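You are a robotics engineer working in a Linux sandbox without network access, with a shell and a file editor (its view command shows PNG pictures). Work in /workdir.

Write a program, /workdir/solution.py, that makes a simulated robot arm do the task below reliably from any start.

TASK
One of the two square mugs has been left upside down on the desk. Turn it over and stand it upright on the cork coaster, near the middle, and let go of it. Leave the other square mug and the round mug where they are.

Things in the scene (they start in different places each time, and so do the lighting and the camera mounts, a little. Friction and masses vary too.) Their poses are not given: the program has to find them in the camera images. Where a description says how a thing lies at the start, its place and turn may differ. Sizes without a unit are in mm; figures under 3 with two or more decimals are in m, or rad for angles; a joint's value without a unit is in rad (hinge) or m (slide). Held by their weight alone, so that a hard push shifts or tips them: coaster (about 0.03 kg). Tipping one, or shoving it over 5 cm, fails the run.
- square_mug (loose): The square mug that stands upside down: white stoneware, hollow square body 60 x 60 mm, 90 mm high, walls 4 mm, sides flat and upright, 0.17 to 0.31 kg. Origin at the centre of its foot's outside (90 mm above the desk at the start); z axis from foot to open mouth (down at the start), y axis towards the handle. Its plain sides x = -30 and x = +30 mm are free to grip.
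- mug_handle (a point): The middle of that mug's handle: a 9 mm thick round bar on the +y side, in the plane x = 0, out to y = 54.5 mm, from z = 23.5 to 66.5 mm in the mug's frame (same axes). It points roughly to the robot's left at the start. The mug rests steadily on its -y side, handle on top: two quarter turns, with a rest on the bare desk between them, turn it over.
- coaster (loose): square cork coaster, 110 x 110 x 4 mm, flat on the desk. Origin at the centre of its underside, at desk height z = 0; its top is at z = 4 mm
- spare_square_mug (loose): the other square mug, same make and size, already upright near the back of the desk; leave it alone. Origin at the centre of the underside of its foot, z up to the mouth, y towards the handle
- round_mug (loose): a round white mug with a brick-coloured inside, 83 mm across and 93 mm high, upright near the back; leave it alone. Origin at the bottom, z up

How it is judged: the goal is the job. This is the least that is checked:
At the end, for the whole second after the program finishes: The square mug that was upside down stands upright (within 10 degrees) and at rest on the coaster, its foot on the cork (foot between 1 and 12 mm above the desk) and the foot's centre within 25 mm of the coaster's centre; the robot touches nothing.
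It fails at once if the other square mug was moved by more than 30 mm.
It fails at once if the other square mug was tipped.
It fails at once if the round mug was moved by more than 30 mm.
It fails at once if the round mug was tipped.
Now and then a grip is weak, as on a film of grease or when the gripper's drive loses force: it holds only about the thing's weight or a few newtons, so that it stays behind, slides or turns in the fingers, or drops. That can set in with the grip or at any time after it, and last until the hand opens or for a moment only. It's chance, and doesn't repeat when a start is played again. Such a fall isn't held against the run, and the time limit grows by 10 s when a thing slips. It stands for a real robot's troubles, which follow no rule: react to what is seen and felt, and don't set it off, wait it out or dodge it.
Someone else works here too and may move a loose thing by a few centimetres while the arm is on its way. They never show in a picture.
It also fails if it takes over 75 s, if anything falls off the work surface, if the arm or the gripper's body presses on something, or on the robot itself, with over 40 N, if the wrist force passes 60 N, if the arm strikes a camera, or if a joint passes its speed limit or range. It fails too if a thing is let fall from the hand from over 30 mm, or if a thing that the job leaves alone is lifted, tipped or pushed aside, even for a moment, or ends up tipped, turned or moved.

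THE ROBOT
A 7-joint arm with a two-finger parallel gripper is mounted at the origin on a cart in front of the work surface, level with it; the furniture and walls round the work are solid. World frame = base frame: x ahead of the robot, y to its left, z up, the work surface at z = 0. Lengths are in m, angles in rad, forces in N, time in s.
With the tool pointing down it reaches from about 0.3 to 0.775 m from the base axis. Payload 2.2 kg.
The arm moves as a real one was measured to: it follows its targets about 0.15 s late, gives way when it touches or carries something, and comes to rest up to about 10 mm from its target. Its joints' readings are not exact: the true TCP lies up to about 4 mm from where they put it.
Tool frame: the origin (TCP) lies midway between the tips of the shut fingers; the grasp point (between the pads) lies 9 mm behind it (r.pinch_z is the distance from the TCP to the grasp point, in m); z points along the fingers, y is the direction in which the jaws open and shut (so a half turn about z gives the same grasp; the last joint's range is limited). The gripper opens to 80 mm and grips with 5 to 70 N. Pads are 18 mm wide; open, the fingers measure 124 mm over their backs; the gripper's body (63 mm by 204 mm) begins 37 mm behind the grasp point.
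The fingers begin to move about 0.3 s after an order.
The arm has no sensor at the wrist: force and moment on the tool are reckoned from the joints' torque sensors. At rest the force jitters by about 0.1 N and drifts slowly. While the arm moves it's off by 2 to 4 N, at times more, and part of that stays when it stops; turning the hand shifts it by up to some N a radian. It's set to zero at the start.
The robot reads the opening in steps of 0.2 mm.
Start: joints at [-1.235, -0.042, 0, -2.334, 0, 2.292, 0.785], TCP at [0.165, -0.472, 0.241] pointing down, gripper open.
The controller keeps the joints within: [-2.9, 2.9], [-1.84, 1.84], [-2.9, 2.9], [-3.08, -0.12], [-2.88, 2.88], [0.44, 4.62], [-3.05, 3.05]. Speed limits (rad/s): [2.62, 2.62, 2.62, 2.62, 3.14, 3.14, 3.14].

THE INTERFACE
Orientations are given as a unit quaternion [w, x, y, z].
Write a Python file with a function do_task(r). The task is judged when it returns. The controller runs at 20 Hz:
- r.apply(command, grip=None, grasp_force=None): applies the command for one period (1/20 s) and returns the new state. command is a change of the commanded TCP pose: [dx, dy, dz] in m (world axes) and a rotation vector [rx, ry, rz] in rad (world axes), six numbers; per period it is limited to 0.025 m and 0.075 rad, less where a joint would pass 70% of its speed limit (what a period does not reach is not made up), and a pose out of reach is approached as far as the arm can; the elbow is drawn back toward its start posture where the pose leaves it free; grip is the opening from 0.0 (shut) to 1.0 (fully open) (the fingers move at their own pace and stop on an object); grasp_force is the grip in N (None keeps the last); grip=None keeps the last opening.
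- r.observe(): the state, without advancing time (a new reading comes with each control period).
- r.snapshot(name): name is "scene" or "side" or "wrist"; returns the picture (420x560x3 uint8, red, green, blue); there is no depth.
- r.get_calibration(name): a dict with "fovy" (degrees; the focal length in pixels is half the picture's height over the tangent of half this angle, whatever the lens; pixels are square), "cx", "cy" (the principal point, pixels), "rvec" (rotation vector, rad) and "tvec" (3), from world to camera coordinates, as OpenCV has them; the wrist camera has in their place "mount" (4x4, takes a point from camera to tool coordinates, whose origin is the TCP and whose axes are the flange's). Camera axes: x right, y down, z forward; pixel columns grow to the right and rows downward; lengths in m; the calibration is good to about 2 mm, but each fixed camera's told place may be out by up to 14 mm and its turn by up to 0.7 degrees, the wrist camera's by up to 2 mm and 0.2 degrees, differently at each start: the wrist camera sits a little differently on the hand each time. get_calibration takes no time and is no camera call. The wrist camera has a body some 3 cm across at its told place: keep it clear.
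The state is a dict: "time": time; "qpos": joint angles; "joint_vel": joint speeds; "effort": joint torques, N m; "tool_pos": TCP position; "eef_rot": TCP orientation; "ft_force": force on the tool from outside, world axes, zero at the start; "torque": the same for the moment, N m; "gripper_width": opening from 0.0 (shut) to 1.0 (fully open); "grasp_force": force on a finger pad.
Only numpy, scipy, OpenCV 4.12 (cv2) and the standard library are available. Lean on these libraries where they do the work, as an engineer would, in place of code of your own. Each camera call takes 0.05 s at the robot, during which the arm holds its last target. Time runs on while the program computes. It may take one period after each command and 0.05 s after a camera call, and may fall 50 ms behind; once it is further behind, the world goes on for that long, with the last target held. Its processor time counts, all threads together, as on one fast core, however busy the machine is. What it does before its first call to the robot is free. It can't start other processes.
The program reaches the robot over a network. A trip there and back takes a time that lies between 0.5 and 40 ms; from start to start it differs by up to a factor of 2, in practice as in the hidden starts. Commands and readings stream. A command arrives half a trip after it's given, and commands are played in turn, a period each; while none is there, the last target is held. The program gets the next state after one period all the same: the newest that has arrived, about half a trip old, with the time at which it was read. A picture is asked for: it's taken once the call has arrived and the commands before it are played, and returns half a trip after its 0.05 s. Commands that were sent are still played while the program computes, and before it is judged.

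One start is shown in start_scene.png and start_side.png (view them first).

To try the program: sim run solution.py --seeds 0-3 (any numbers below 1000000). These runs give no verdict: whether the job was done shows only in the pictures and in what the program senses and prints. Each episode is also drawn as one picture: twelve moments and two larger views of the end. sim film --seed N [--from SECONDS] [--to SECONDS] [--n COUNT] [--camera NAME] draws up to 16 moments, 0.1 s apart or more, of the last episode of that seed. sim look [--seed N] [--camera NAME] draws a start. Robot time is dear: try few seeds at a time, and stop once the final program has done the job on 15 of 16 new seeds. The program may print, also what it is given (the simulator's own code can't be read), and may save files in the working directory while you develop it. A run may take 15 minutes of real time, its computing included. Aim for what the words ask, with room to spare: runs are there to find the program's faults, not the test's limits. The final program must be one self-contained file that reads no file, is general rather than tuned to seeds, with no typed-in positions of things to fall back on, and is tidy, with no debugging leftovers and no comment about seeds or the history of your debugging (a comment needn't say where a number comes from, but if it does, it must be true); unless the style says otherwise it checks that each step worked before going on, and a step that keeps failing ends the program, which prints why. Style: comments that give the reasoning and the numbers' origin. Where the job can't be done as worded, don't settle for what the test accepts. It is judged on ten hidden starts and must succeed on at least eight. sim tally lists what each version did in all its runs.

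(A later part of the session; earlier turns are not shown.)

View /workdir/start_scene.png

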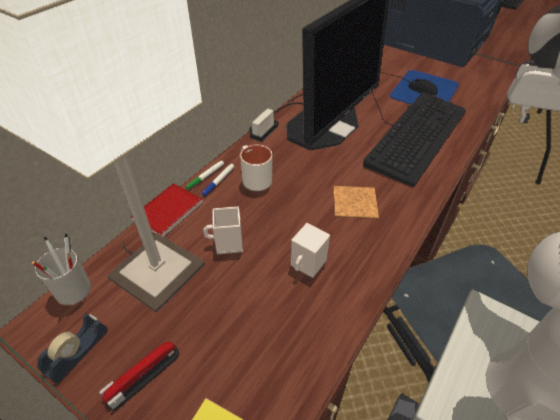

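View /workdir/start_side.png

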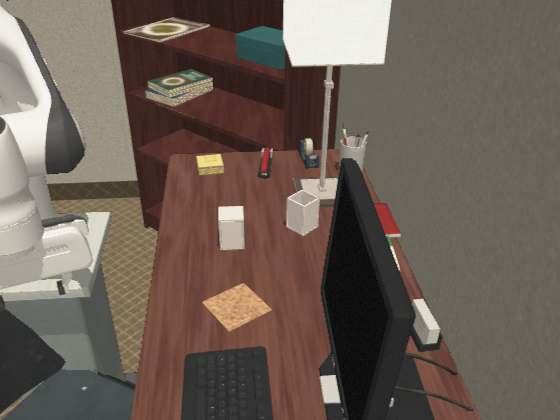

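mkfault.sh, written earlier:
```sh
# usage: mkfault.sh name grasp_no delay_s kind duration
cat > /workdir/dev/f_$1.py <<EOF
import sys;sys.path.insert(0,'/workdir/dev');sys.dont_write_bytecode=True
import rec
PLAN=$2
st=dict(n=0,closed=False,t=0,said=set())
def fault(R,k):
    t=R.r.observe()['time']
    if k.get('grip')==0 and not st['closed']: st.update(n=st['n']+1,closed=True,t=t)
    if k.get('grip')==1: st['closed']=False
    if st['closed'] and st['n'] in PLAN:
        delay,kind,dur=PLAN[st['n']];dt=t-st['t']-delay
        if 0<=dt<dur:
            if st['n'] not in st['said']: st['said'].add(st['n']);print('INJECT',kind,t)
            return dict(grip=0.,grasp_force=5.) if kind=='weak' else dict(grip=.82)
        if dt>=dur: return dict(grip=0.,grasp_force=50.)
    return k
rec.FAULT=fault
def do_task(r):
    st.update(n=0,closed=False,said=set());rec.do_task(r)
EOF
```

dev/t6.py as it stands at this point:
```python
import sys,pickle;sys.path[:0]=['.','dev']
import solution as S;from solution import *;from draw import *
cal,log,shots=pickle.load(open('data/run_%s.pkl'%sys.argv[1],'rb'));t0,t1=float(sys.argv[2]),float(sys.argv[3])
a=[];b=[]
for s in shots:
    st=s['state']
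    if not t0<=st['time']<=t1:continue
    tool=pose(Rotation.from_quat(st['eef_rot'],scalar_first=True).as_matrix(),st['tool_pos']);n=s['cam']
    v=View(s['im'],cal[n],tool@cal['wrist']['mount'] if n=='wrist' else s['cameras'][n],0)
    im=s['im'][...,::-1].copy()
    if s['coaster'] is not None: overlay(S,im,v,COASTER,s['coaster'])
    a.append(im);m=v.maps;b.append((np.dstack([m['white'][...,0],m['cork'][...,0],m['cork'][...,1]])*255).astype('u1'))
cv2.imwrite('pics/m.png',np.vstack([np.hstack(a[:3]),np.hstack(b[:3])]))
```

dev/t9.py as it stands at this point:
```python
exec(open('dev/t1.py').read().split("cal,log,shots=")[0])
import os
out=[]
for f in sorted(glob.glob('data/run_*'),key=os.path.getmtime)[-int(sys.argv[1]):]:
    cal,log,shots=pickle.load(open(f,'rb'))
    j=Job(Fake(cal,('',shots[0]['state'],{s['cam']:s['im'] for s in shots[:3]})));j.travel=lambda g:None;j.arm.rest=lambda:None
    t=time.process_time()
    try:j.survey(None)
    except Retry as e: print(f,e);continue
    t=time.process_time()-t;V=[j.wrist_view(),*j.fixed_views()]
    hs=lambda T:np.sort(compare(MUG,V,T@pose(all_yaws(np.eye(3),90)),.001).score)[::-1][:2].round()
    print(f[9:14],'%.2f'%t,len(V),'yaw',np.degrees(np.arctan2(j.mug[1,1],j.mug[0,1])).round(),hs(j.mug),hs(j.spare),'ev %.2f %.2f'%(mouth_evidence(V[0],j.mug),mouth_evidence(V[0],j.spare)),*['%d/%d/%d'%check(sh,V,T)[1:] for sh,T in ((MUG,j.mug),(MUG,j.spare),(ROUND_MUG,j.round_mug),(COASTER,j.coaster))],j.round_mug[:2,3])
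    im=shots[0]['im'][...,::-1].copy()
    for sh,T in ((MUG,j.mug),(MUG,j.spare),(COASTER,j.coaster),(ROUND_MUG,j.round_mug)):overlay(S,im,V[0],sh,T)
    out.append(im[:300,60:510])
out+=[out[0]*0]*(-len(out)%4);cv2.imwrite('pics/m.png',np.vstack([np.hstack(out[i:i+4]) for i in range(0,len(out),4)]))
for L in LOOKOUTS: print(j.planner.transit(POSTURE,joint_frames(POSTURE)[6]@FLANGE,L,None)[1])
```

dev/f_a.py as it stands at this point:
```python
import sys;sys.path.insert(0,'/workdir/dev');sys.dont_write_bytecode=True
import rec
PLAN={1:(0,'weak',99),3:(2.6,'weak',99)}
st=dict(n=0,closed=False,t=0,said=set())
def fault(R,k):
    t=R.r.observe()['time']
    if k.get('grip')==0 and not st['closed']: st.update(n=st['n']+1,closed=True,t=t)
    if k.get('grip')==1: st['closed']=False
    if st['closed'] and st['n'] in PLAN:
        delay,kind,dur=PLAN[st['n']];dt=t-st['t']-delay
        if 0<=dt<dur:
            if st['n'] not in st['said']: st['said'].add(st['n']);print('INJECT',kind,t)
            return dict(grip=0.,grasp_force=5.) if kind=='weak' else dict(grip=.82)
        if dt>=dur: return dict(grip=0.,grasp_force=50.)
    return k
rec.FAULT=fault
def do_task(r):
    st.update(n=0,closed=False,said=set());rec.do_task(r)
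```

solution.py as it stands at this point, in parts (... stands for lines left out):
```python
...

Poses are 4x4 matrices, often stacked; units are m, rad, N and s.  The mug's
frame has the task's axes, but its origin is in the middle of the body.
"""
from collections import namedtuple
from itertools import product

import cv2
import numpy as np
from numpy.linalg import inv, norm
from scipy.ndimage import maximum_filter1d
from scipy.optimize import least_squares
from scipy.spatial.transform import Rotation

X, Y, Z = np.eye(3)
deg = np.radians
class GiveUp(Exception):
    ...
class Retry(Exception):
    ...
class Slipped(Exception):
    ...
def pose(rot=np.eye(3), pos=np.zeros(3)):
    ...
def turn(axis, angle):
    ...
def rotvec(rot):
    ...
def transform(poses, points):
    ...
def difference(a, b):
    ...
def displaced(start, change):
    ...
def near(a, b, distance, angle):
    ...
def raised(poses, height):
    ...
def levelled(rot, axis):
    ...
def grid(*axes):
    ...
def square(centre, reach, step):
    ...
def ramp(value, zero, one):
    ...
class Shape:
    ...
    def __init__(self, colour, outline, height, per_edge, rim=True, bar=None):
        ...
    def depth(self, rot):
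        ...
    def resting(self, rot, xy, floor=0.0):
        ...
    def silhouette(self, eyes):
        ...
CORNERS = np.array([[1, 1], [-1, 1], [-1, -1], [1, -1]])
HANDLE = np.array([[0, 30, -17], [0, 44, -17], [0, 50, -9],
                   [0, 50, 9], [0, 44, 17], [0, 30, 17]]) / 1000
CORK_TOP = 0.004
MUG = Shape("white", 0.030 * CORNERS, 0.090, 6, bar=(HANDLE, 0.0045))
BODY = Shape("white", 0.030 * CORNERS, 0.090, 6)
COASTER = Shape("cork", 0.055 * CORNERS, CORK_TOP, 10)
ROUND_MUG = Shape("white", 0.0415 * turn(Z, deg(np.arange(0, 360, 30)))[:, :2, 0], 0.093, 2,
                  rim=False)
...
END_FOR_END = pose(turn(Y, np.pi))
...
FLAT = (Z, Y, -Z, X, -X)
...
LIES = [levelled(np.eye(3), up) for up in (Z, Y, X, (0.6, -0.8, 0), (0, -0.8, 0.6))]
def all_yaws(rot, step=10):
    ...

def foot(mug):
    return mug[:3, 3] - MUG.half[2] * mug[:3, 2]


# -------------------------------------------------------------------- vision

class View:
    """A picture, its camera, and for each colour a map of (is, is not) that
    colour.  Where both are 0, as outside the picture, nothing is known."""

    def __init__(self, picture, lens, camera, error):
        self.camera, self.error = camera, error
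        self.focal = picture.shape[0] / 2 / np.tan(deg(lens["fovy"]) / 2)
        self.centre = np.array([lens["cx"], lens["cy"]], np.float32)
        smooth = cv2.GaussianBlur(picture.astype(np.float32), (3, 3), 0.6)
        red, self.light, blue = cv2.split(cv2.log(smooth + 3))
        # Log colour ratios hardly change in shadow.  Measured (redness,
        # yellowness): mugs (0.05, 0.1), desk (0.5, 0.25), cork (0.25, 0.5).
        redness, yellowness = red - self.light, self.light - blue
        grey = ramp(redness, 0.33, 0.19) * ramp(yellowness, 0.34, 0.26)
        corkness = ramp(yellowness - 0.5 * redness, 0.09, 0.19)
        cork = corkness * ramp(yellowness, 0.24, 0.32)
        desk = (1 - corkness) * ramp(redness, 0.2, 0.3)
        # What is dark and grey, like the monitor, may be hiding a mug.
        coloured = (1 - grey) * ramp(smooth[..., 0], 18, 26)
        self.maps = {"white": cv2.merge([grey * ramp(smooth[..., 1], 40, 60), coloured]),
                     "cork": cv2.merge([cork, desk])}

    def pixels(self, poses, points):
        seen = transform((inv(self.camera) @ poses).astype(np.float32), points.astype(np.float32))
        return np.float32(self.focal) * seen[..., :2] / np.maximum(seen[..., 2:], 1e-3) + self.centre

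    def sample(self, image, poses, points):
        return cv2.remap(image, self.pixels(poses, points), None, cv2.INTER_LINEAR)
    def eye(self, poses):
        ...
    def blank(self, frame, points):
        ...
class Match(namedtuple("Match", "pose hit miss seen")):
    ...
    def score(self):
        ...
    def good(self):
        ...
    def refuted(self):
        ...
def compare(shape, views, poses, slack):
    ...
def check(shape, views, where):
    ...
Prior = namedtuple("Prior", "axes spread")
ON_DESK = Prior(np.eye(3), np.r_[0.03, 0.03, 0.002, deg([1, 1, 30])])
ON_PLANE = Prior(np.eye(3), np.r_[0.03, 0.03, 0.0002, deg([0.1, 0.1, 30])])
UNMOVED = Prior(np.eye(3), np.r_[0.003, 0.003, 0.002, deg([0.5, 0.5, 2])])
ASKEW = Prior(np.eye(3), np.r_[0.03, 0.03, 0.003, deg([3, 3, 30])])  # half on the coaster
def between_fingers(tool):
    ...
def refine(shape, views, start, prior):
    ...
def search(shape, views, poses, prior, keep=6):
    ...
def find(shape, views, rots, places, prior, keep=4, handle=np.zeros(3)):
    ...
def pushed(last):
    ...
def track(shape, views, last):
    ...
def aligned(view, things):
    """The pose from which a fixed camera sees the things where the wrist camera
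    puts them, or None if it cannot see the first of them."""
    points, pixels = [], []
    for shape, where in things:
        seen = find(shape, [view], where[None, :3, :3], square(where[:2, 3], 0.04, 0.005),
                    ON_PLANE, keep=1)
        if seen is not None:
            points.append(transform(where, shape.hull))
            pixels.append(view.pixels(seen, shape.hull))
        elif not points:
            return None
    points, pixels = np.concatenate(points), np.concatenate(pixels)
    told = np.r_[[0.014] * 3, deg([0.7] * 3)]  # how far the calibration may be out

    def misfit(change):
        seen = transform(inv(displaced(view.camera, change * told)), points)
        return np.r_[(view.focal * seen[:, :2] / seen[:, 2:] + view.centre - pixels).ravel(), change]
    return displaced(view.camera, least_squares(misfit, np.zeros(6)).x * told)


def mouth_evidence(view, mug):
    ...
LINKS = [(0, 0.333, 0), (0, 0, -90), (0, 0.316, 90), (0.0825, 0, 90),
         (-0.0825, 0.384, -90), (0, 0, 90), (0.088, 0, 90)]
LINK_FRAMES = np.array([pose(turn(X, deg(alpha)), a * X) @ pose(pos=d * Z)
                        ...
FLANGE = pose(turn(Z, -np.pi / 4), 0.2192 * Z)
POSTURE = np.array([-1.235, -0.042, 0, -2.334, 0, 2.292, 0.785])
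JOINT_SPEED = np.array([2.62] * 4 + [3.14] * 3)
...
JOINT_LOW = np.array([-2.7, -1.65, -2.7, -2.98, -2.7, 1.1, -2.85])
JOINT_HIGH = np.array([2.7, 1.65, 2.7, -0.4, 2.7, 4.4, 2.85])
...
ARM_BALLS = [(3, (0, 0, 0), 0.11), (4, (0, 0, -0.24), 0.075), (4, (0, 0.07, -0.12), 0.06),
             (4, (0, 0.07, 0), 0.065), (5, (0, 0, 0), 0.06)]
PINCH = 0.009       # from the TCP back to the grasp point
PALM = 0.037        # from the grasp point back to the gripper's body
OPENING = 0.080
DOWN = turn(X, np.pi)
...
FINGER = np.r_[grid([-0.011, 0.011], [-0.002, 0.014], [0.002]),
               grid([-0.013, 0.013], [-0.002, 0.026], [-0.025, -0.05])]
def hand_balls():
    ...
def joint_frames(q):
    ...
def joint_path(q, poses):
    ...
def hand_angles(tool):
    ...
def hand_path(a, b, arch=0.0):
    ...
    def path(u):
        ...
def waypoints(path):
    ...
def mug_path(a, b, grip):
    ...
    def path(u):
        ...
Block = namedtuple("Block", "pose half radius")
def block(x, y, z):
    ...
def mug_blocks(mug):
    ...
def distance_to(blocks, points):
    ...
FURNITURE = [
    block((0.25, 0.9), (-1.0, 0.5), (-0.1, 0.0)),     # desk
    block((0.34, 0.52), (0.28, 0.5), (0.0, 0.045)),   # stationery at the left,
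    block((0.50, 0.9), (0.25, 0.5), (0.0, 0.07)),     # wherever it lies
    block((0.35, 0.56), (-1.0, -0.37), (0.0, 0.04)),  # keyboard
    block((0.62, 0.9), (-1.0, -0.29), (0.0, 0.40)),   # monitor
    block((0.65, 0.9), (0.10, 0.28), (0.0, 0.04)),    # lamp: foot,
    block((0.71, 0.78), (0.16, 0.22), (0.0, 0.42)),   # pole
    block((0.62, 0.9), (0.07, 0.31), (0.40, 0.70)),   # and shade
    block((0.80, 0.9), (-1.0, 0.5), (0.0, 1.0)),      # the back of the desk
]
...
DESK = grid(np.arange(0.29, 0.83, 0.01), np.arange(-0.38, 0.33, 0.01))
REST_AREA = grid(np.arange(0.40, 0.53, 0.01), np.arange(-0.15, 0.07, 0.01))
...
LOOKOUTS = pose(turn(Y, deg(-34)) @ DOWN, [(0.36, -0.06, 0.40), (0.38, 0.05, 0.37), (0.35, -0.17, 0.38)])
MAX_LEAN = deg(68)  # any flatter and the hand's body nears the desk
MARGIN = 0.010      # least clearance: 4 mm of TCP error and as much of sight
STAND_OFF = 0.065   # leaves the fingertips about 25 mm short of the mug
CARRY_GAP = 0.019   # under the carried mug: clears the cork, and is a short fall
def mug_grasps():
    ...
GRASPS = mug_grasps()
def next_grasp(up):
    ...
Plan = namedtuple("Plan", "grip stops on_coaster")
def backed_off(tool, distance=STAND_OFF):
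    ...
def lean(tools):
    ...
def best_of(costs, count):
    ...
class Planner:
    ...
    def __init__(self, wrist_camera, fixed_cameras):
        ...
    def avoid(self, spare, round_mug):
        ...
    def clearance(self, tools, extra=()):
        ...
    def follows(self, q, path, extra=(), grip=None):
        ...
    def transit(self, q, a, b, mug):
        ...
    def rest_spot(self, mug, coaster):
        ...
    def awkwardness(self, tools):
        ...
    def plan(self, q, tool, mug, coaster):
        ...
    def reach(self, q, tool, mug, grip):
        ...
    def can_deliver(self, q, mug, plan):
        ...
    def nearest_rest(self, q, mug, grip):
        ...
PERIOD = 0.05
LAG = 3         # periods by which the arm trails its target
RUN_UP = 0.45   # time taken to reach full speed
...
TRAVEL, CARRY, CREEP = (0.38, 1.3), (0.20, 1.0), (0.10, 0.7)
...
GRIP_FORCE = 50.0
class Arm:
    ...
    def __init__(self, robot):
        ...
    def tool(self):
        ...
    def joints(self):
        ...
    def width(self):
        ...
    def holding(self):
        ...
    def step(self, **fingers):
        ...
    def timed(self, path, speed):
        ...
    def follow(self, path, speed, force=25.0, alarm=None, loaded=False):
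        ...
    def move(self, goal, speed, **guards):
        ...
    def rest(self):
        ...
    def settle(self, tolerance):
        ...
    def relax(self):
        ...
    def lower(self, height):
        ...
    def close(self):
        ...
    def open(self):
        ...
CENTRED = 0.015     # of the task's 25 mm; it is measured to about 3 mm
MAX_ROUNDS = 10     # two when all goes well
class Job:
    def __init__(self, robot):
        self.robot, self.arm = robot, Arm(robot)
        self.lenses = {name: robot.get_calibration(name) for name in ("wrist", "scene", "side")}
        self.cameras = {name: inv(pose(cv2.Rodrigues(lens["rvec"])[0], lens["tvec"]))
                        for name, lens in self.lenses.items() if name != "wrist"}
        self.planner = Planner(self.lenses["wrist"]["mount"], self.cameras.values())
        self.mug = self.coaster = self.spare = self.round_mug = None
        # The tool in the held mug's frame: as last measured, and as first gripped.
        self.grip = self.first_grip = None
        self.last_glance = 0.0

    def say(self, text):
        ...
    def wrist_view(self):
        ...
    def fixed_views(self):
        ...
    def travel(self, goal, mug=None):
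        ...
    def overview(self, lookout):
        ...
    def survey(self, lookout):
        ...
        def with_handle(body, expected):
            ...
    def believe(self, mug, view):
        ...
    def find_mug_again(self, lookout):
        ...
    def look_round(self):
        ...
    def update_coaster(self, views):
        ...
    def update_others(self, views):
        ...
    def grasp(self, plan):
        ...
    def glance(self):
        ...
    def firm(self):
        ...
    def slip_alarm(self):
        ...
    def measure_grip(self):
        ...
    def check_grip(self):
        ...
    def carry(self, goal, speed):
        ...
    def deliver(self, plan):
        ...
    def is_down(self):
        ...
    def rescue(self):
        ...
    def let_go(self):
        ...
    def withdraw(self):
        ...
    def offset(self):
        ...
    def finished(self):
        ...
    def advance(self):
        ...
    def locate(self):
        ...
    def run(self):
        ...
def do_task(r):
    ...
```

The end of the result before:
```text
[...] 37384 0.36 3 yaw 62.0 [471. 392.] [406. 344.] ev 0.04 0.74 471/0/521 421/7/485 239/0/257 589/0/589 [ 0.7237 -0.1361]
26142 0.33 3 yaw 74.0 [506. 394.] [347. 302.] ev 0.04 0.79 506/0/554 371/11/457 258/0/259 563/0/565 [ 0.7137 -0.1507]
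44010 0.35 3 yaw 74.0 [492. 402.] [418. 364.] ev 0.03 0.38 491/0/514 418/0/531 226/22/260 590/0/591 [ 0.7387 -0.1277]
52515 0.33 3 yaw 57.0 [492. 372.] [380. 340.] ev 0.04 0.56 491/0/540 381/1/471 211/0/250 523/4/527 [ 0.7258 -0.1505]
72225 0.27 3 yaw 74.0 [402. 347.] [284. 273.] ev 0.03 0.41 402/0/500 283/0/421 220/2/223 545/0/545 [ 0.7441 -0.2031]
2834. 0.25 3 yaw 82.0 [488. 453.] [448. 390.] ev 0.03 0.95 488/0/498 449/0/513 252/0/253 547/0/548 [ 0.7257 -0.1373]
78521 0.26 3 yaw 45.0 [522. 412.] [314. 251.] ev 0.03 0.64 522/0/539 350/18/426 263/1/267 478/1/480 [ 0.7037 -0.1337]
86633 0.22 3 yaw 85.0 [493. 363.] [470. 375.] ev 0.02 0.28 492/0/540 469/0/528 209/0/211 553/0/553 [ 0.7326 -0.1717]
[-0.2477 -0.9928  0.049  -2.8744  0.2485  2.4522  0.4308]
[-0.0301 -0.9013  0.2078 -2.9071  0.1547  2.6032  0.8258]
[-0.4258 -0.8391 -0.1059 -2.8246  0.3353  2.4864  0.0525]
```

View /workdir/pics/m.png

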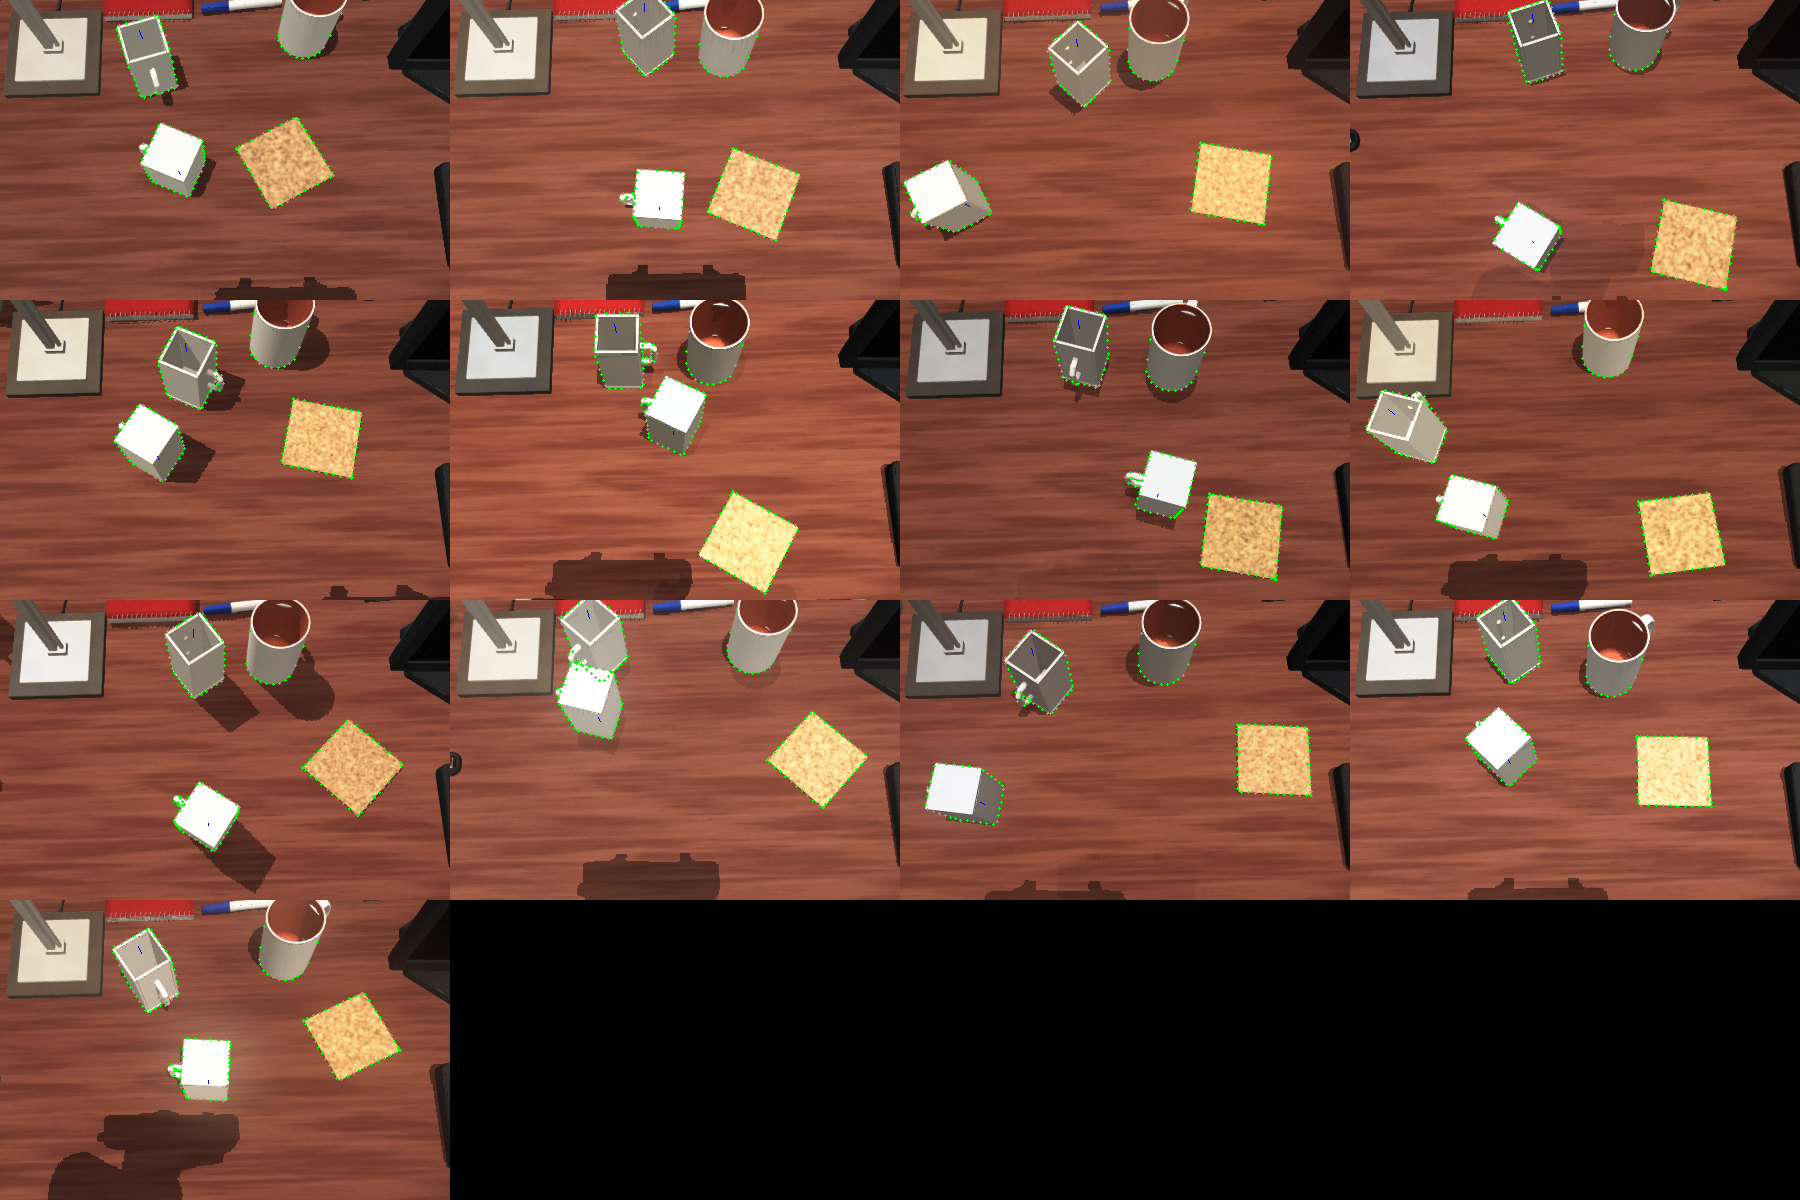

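```bash
cd /workdir; python3 dev/t6.py 73996 0 3; cat > dev/t10.py <<'E'
exec(open('dev/t1.py').read().split("cal,log,shots=")[0])
import os
np.set_printoptions(precision=2)
for f in sorted(glob.glob('data/run_*'),key=os.path.getmtime):
    cal,log,shots=pickle.load(open(f,'rb'))
    j=Job(Fake(cal,('',shots[0]['state'],{s['cam']:s['im'] for s in shots[:3]})));j.travel=lambda g:None;j.arm.rest=lambda:None;cams=dict(j.cameras)
    j.survey(None);o=[]
    for s in shots[:3]:
        n=s['cam'];v=View(s['im'],cal[n],j.arm.tool@cal[n]['mount'] if n=='wrist' else j.cameras.get(n,cams.get(n)),0)
        def c(T,p):
            x=np.log(v.sample(s['im'].astype('f'),T[None],p)[0]+3);return np.median(np.c_[x[:,0]-x[:,1],x[:,1]-x[:,2]],0)
        o+=[n[:2],c(j.coaster,grid(np.arange(-.04,.04,.005),np.arange(-.04,.04,.005),[0])),c(np.eye(4),np.insert(DESK[DESK[:,0]<.62],2,0,1)),c(j.mug,MUG.hull[:8]*.7)]
    print(f[9:14],*o)
E
python3 dev/t10.py
```

View /workdir/pics/m.png

```text
import 0.977859736 260
70900 wr [0.28 0.4 ] [0.57 0.23] [0.   0.02] sc [0.3  0.44] [0.48 0.23] [0.04 0.11] si [0.23 0.3 ] [0.39 0.15] [0.   0.07]
73996 wr [0.22 0.39] [0.57 0.24] [0. 0.] sc [0.33 0.44] [0.49 0.23] [0.05 0.1 ] si [0.26 0.29] [0.4  0.15] [0.03 0.06]
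58722 wr [0.2  0.45] [0.62 0.28] [0.01 0.02] sc [0.33 0.58] [0.53 0.29] [0.04 0.13] si [0.2  0.35] [0.42 0.18] [0.04 0.1 ]
45463 wr [0.24 0.43] [0.61 0.26] [-0.   -0.01] sc [0.31 0.52] [0.53 0.27] [0.03 0.08] si [0.21 0.33] [0.41 0.18] [0.03 0.07]
73273 wr [0.24 0.43] [0.6  0.26] [0.   0.01] sc [0.33 0.51] [0.51 0.24] [0.04 0.11] si [0.24 0.32] [0.4  0.15] [0.01 0.08]
37384 wr [0.07 0.39] [0.61 0.29] [-0.  0.] sc [0.17 0.55] [0.55 0.29] [0.05 0.09] si [0.11 0.34] [0.45 0.19] [0.05 0.1 ]
26142 wr [0.25 0.47] [0.6  0.25] [-0. -0.] sc [0.28 0.51] [0.52 0.23] [0.05 0.04] si [0.19 0.33] [0.41 0.14] [0.03 0.03]
44010 wr [0.2  0.48] [0.61 0.28] [0.   0.01] sc [0.31 0.57] [0.5  0.27] [0.05 0.11] si [0.23 0.35] [0.36 0.18] [0.04 0.11]
52515 wr [0.28 0.43] [0.61 0.24] [0.   0.01] sc [0.32 0.49] [0.51 0.24] [0.05 0.13] si [0.24 0.31] [0.36 0.16] [0.03 0.1 ]
72225 wr [0.14 0.39] [0.56 0.23] [0. 0.] sc [0.3  0.49] [0.5  0.23] [0.02 0.08] si [0.19 0.32] [0.4  0.15] [0.01 0.06]
2834. wr [0.23 0.42] [0.6  0.26] [-0.   -0.01] sc [0.29 0.49] [0.53 0.25] [-0.01  0.01] si [0.19 0.32] [0.42 0.18] [0.04 0.06]
78521 wr [0.09 0.31] [0.57 0.23] [0. 0.] sc [0.32 0.45] [0.51 0.24] [0.01 0.06] si [0.18 0.29] [0.4  0.16] [0.   0.07]
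86633 wr [0.24 0.45] [0.59 0.25] [0.   0.01] sc [0.31 0.51] [0.48 0.24] [0.07 0.11] si [0.2  0.34] [0.41 0.17] [0.03 0.09]
```

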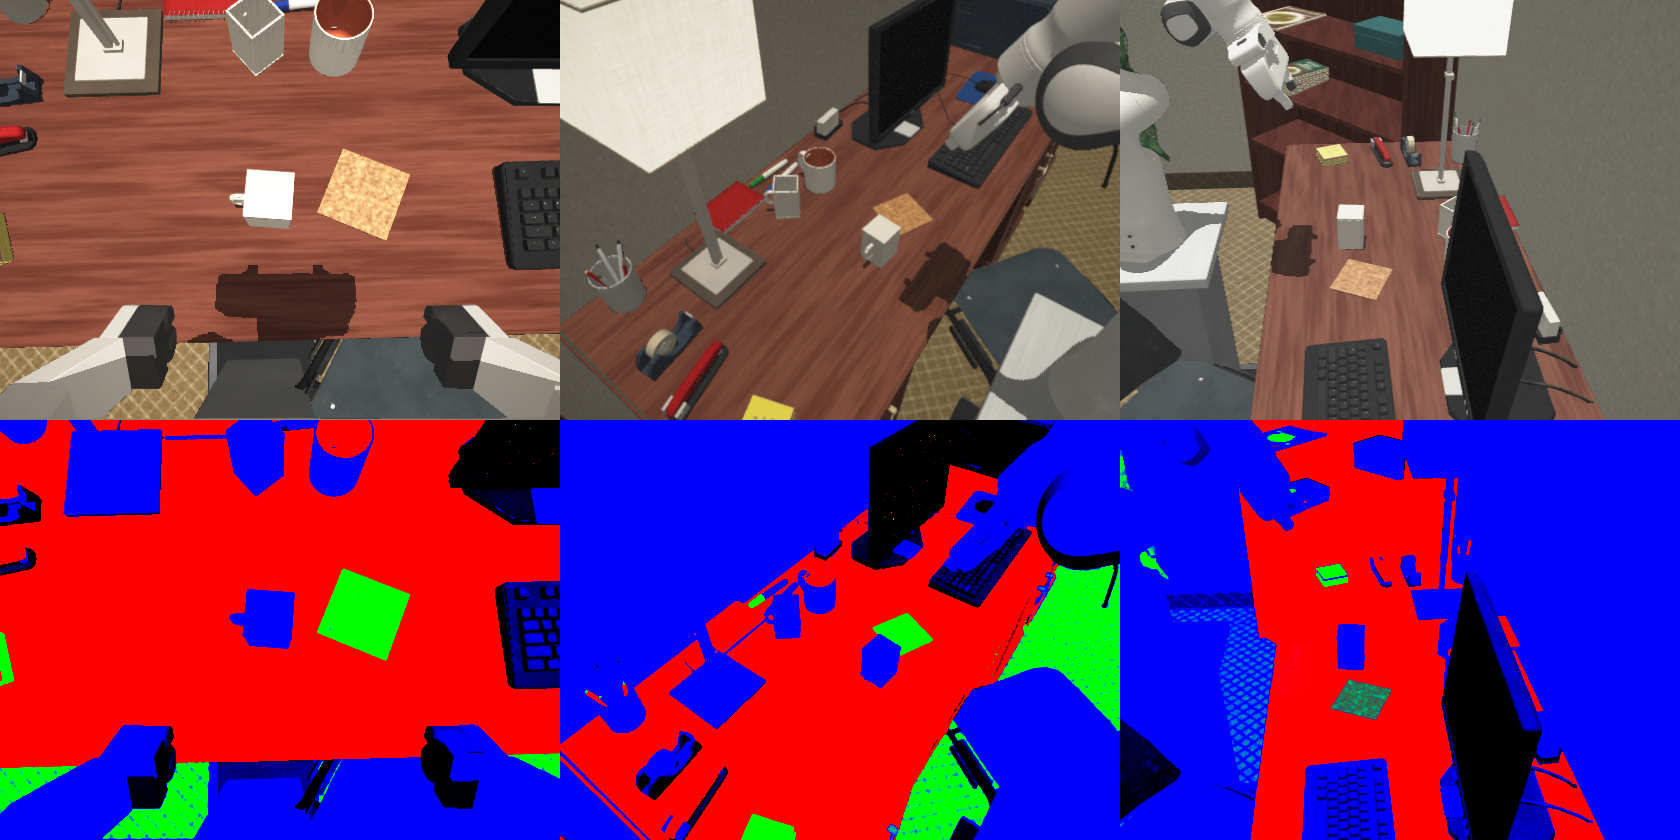

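```bash
cd /workdir; python3 - <<'E'
s=open('solution.py').read()
def rep(a,b):
    global s
    assert s.count(a)==1,a
    s=s.replace(a,b)
def between(a,b,new):
    global s
    i=s.index(a);j=s.index(b,i);s=s[:i]+new+s[j:]
between("        # Log colour ratios","    def pixels",'''        # Log colour ratios hardly change in shadow.  Measured (redness, ochre):
        # mugs (0 to 0.1, 0 to 0.15), desk (0.55, 0), cork (0.1 to 0.35, 0.22 to 0.45).
        redness = lens["saturation"] * (red - self.light)
        ochre = lens["saturation"] * (self.light - blue) - 0.5 * redness
        grey = ramp(redness, 0.33, 0.19) * ramp(ochre, 0.23, 0.17)
        cork = ramp(ochre, 0.15, 0.21)
        desk = ramp(ochre, 0.19, 0.09) * ramp(redness, 0.2, 0.3)
        # What is dark and grey, like the monitor, may be hiding a mug.
        coloured = (1 - grey) * ramp(smooth[..., 0], 18, 26)
        self.maps = {"white": cv2.merge([grey * ramp(smooth[..., 1], 40, 60), coloured]),
                     "cork": cv2.merge([cork, desk])}

''')
rep("""class View:
""","""# Factors that bring the cameras' colours, compared on the desk, close together.
SATURATION = {"wrist": 1.0, "scene": 1.05, "side": 1.4}


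class View:
""")
rep("""        self.lenses = {name: robot.get_calibration(name) for name in ("wrist", "scene", "side")}
""","""        self.lenses = {name: dict(robot.get_calibration(name), saturation=saturation)
                       for name, saturation in SATURATION.items()}
""")
rep("or None if it cannot see the first of them.","or None if it sees none of them.")
rep("""        elif not points:
            return None
""","""    if not points:
        return None
""")
open('solution.py','w').write(s)
s=open('dev/mkfault.sh').read()
rep("return dict(grip=0.,grasp_force=5.) if kind=='weak' else dict(grip=.82)","return dict(grip=kind,grasp_force=5.)")
open('dev/mkfault.sh','w').write(s)
E
sed -i "s/t0,t1=/[cal[n].setdefault('saturation',S.SATURATION[n]) for n in cal];t0,t1=/" dev/show.py dev/t6.py
python3 dev/t9.py 16; bash dev/mkfault.sh a "{1:(2.2,.7495,99),3:(2.8,.7495,99)}"; sim run dev/f_a.py --seeds 15-15
```

```text
import 1.0639796480000001 260
70900 0.30 3 yaw 66.0 [486. 393.] [392. 373.] ev 0.03 0.55 485/0/523 391/0/494 203/0/204 562/0/562 [ 0.7704 -0.2072]
73996 0.27 3 yaw 85.0 [495. 355.] [339. 303.] ev 0.04 0.54 495/0/553 338/0/391 203/6/217 550/0/550 [ 0.7372 -0.1568]
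58722 0.24 3 yaw 118.0 [486. 414.] [404. 334.] ev 0.03 0.58 485/0/496 430/13/513 209/5/256 576/0/576 [ 0.7301 -0.122 ]
45463 0.33 3 yaw 59.0 [515. 365.] [336. 274.] ev 0.04 0.82 514/0/541 347/5/405 208/73/253 579/0/579 [ 0.7497 -0.1734]
73273 0.30 3 yaw 57.0 [501. 396.] [429. 366.] ev 0.02 0.70 500/0/539 428/0/517 202/0/216 557/0/557 [ 0.7531 -0.1591]
37384 0.25 3 yaw 62.0 [472. 393.] [406. 343.] ev 0.04 0.74 471/0/521 421/7/485 240/0/257 602/0/602 [ 0.7237 -0.1361]
26142 0.24 3 yaw 74.0 [506. 381.] [338. 304.] ev 0.04 0.79 506/0/554 372/17/458 258/0/259 564/0/565 [ 0.7137 -0.1507]
44010 0.33 3 yaw 74.0 [498. 408.] [452. 386.] ev 0.03 0.38 497/0/514 451/0/531 230/54/277 590/0/590 [ 0.7387 -0.1277]
52515 0.23 3 yaw 57.0 [503. 376.] [383. 343.] ev 0.04 0.56 502/0/540 389/3/471 212/8/253 559/0/559 [ 0.7258 -0.1505]
72225 0.27 3 yaw 74.0 [403. 348.] [284. 273.] ev 0.03 0.41 403/0/500 284/0/421 221/2/224 554/0/554 [ 0.7441 -0.2031]
2834. 0.36 3 yaw 82.0 [488. 453.] [454. 393.] ev 0.03 0.95 488/0/498 454/0/513 253/0/253 547/0/548 [ 0.7257 -0.1373]
78521 0.39 3 yaw 45.0 [522. 412.] [315. 251.] ev 0.03 0.64 521/0/539 352/19/426 265/1/268 566/0/567 [ 0.7037 -0.1337]
86633 0.33 3 yaw 85.0 [494. 364.] [470. 373.] ev 0.02 0.28 493/0/541 469/0/529 211/0/211 552/0/553 [ 0.7326 -0.1717]
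[-0.2477 -0.9928  0.049  -2.8744  0.2485  2.4522  0.4308]
[-0.0301 -0.9013  0.2078 -2.9071  0.1547  2.6032  0.8258]
[-0.4258 -0.8391 -0.1059 -2.8246  0.3353  2.4864  0.0525]
seed 15: stopped at 67.03 s: the program stopped with an error, or used up its computing time (67.03 s, 1.58 s of it while the program computed)
  peaks (forces smoothed over 0.04 s; joint_speed as a share of its limit): {'wrist_N': 25.74, 'joint_speed': 0.5}
  printed:
    Traceback (most recent call last):
      File "/workdir/dev/f_a.py", line 18, in do_task
        st.update(n=0,closed=False,said=set());rec.do_task(r)
                                               ~~~~~~~~~~~^^^
      File "/workdir/dev/rec.py", line 34, in do_task
        pickle.dump((job.lenses,R.log,R.shots),open(name,'wb'));print(name)
        ~~~~~~~~~~~^^^^^^^^^^^^^^^^^^^^^^^^^^^^^^^^^^^^^^^^^^^^
    OSError: [Errno 27] File too large
      2.2 s  plan mug [0.491 0.148] up [ 0. -0. -1.] coaster [ 0.554 -0.304] spare [0.675 0.051] take [81. 23.] put [ 97. -67.]
    INJECT 0.7495 9.625
     10.8 s  the mug has slipped; putting it down
     13.1 s  plan mug [0.496 0.134] up [-0.01 -0.01 -1.  ] coaster [ 0.554 -0.304] spare [0.679 0.054] take [86. 23.] put [100. -68.]
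     24.5 s  set the mug down on the desk
     24.6 s  plan mug [0.469 0.059] up [-0.  1. -0.] coaster [ 0.554 -0.304] spare [0.679 0.054] take [101.  38.] put [ 26. -53.]
     31.3 s  the mug is not where it was aimed at; aiming again
     31.3 s  plan mug [0.474 0.06 ] up [ 0.    1.   -0.02] coaster [ 0.557 -0.304] spare [0.679 0.054] take [101.  38.] put [ 26. -53.]
     35.5 s  the mug is not where it was aimed at; aiming again
     35.5 s  plan mug [0.474 0.06 ] up [ 0.    1.   -0.02] coaster [ 0.557 -0.304] spare [0.679 0.054] take [101.  38.] put [ 26. -53.]
    INJECT 0.7495 41.3333
     42.9 s  the mug has slipped; putting it down
     49.8 s  the mug may have fallen
     52.6 s  plan mug [0.485 0.047] up [0.01 0.01 1.  ] coaster [ 0.554 -0.305] spare [0.679 0.054] take [ 84. -22.] put [ 25. -23.]
     66.8 s  set the mug down on the coaster
     66.9 s  done: upright, 3 mm from the coaster's centre
seed 15 drawn, picture: /workdir/pics/film_25_15.png
1 run
```

```bash
cd /workdir; ls -laS data | head -4; rm data/run_2834.pkl; python3 - <<'E'
s=open('dev/rec.py').read()
s=s.replace("        pickle.dump(","        import cv2\n        for x in R.shots[3:]: x['im']=cv2.imencode('.jpg',x['im'],[cv2.IMWRITE_JPEG_QUALITY,98,cv2.IMWRITE_JPEG_SAMPLING_FACTOR,cv2.IMWRITE_JPEG_SAMPLING_FACTOR_444])[1]\n        pickle.dump(")
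open('dev/rec.py','w').write(s)
for f in ('dev/show.py','dev/t6.py'):
    s=open(f).read()
    s=s.replace("for s in shots:\n","for s in shots:\n    if s['im'].ndim<3: s['im']=cv2.imdecode(s['im'],1)\n");open(f,'w').write(s)
E
sim run dev/f_a.py --seeds 15-15
```

```text
total 508992
-rw-r--r-- 1 agent agent 67108864 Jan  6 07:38 run_2834.pkl
-rw-r--r-- 1 agent agent 54508849 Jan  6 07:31 run_78521.pkl
-rw-r--r-- 1 agent agent 41651050 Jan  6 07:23 run_73273.pkl
seed 15: ran (37.18 s, 0.85 s of it while the program computed)
  peaks (forces smoothed over 0.04 s; joint_speed as a share of its limit): {'wrist_N': 4.82, 'joint_speed': 0.5}
  printed:
      2.2 s  plan mug [0.491 0.148] up [ 0. -0. -1.] coaster [ 0.554 -0.304] spare [0.675 0.051] take [81. 23.] put [ 97. -67.]
    INJECT 0.7495 9.6667
     11.3 s  the mug has slipped; putting it down
     15.3 s  the mug may have fallen
     18.3 s  plan mug [0.484 0.062] up [-0.  1. -0.] coaster [ 0.552 -0.305] spare [0.675 0.051] take [88. 38.] put [ 43. -53.]
     35.6 s  set the mug down on the coaster
     35.6 s  done: upright, 5 mm from the coaster's centre
    /workdir/data/run_2834.pkl
seed 15 drawn, picture: /workdir/pics/film_26_15.png
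1 run
```

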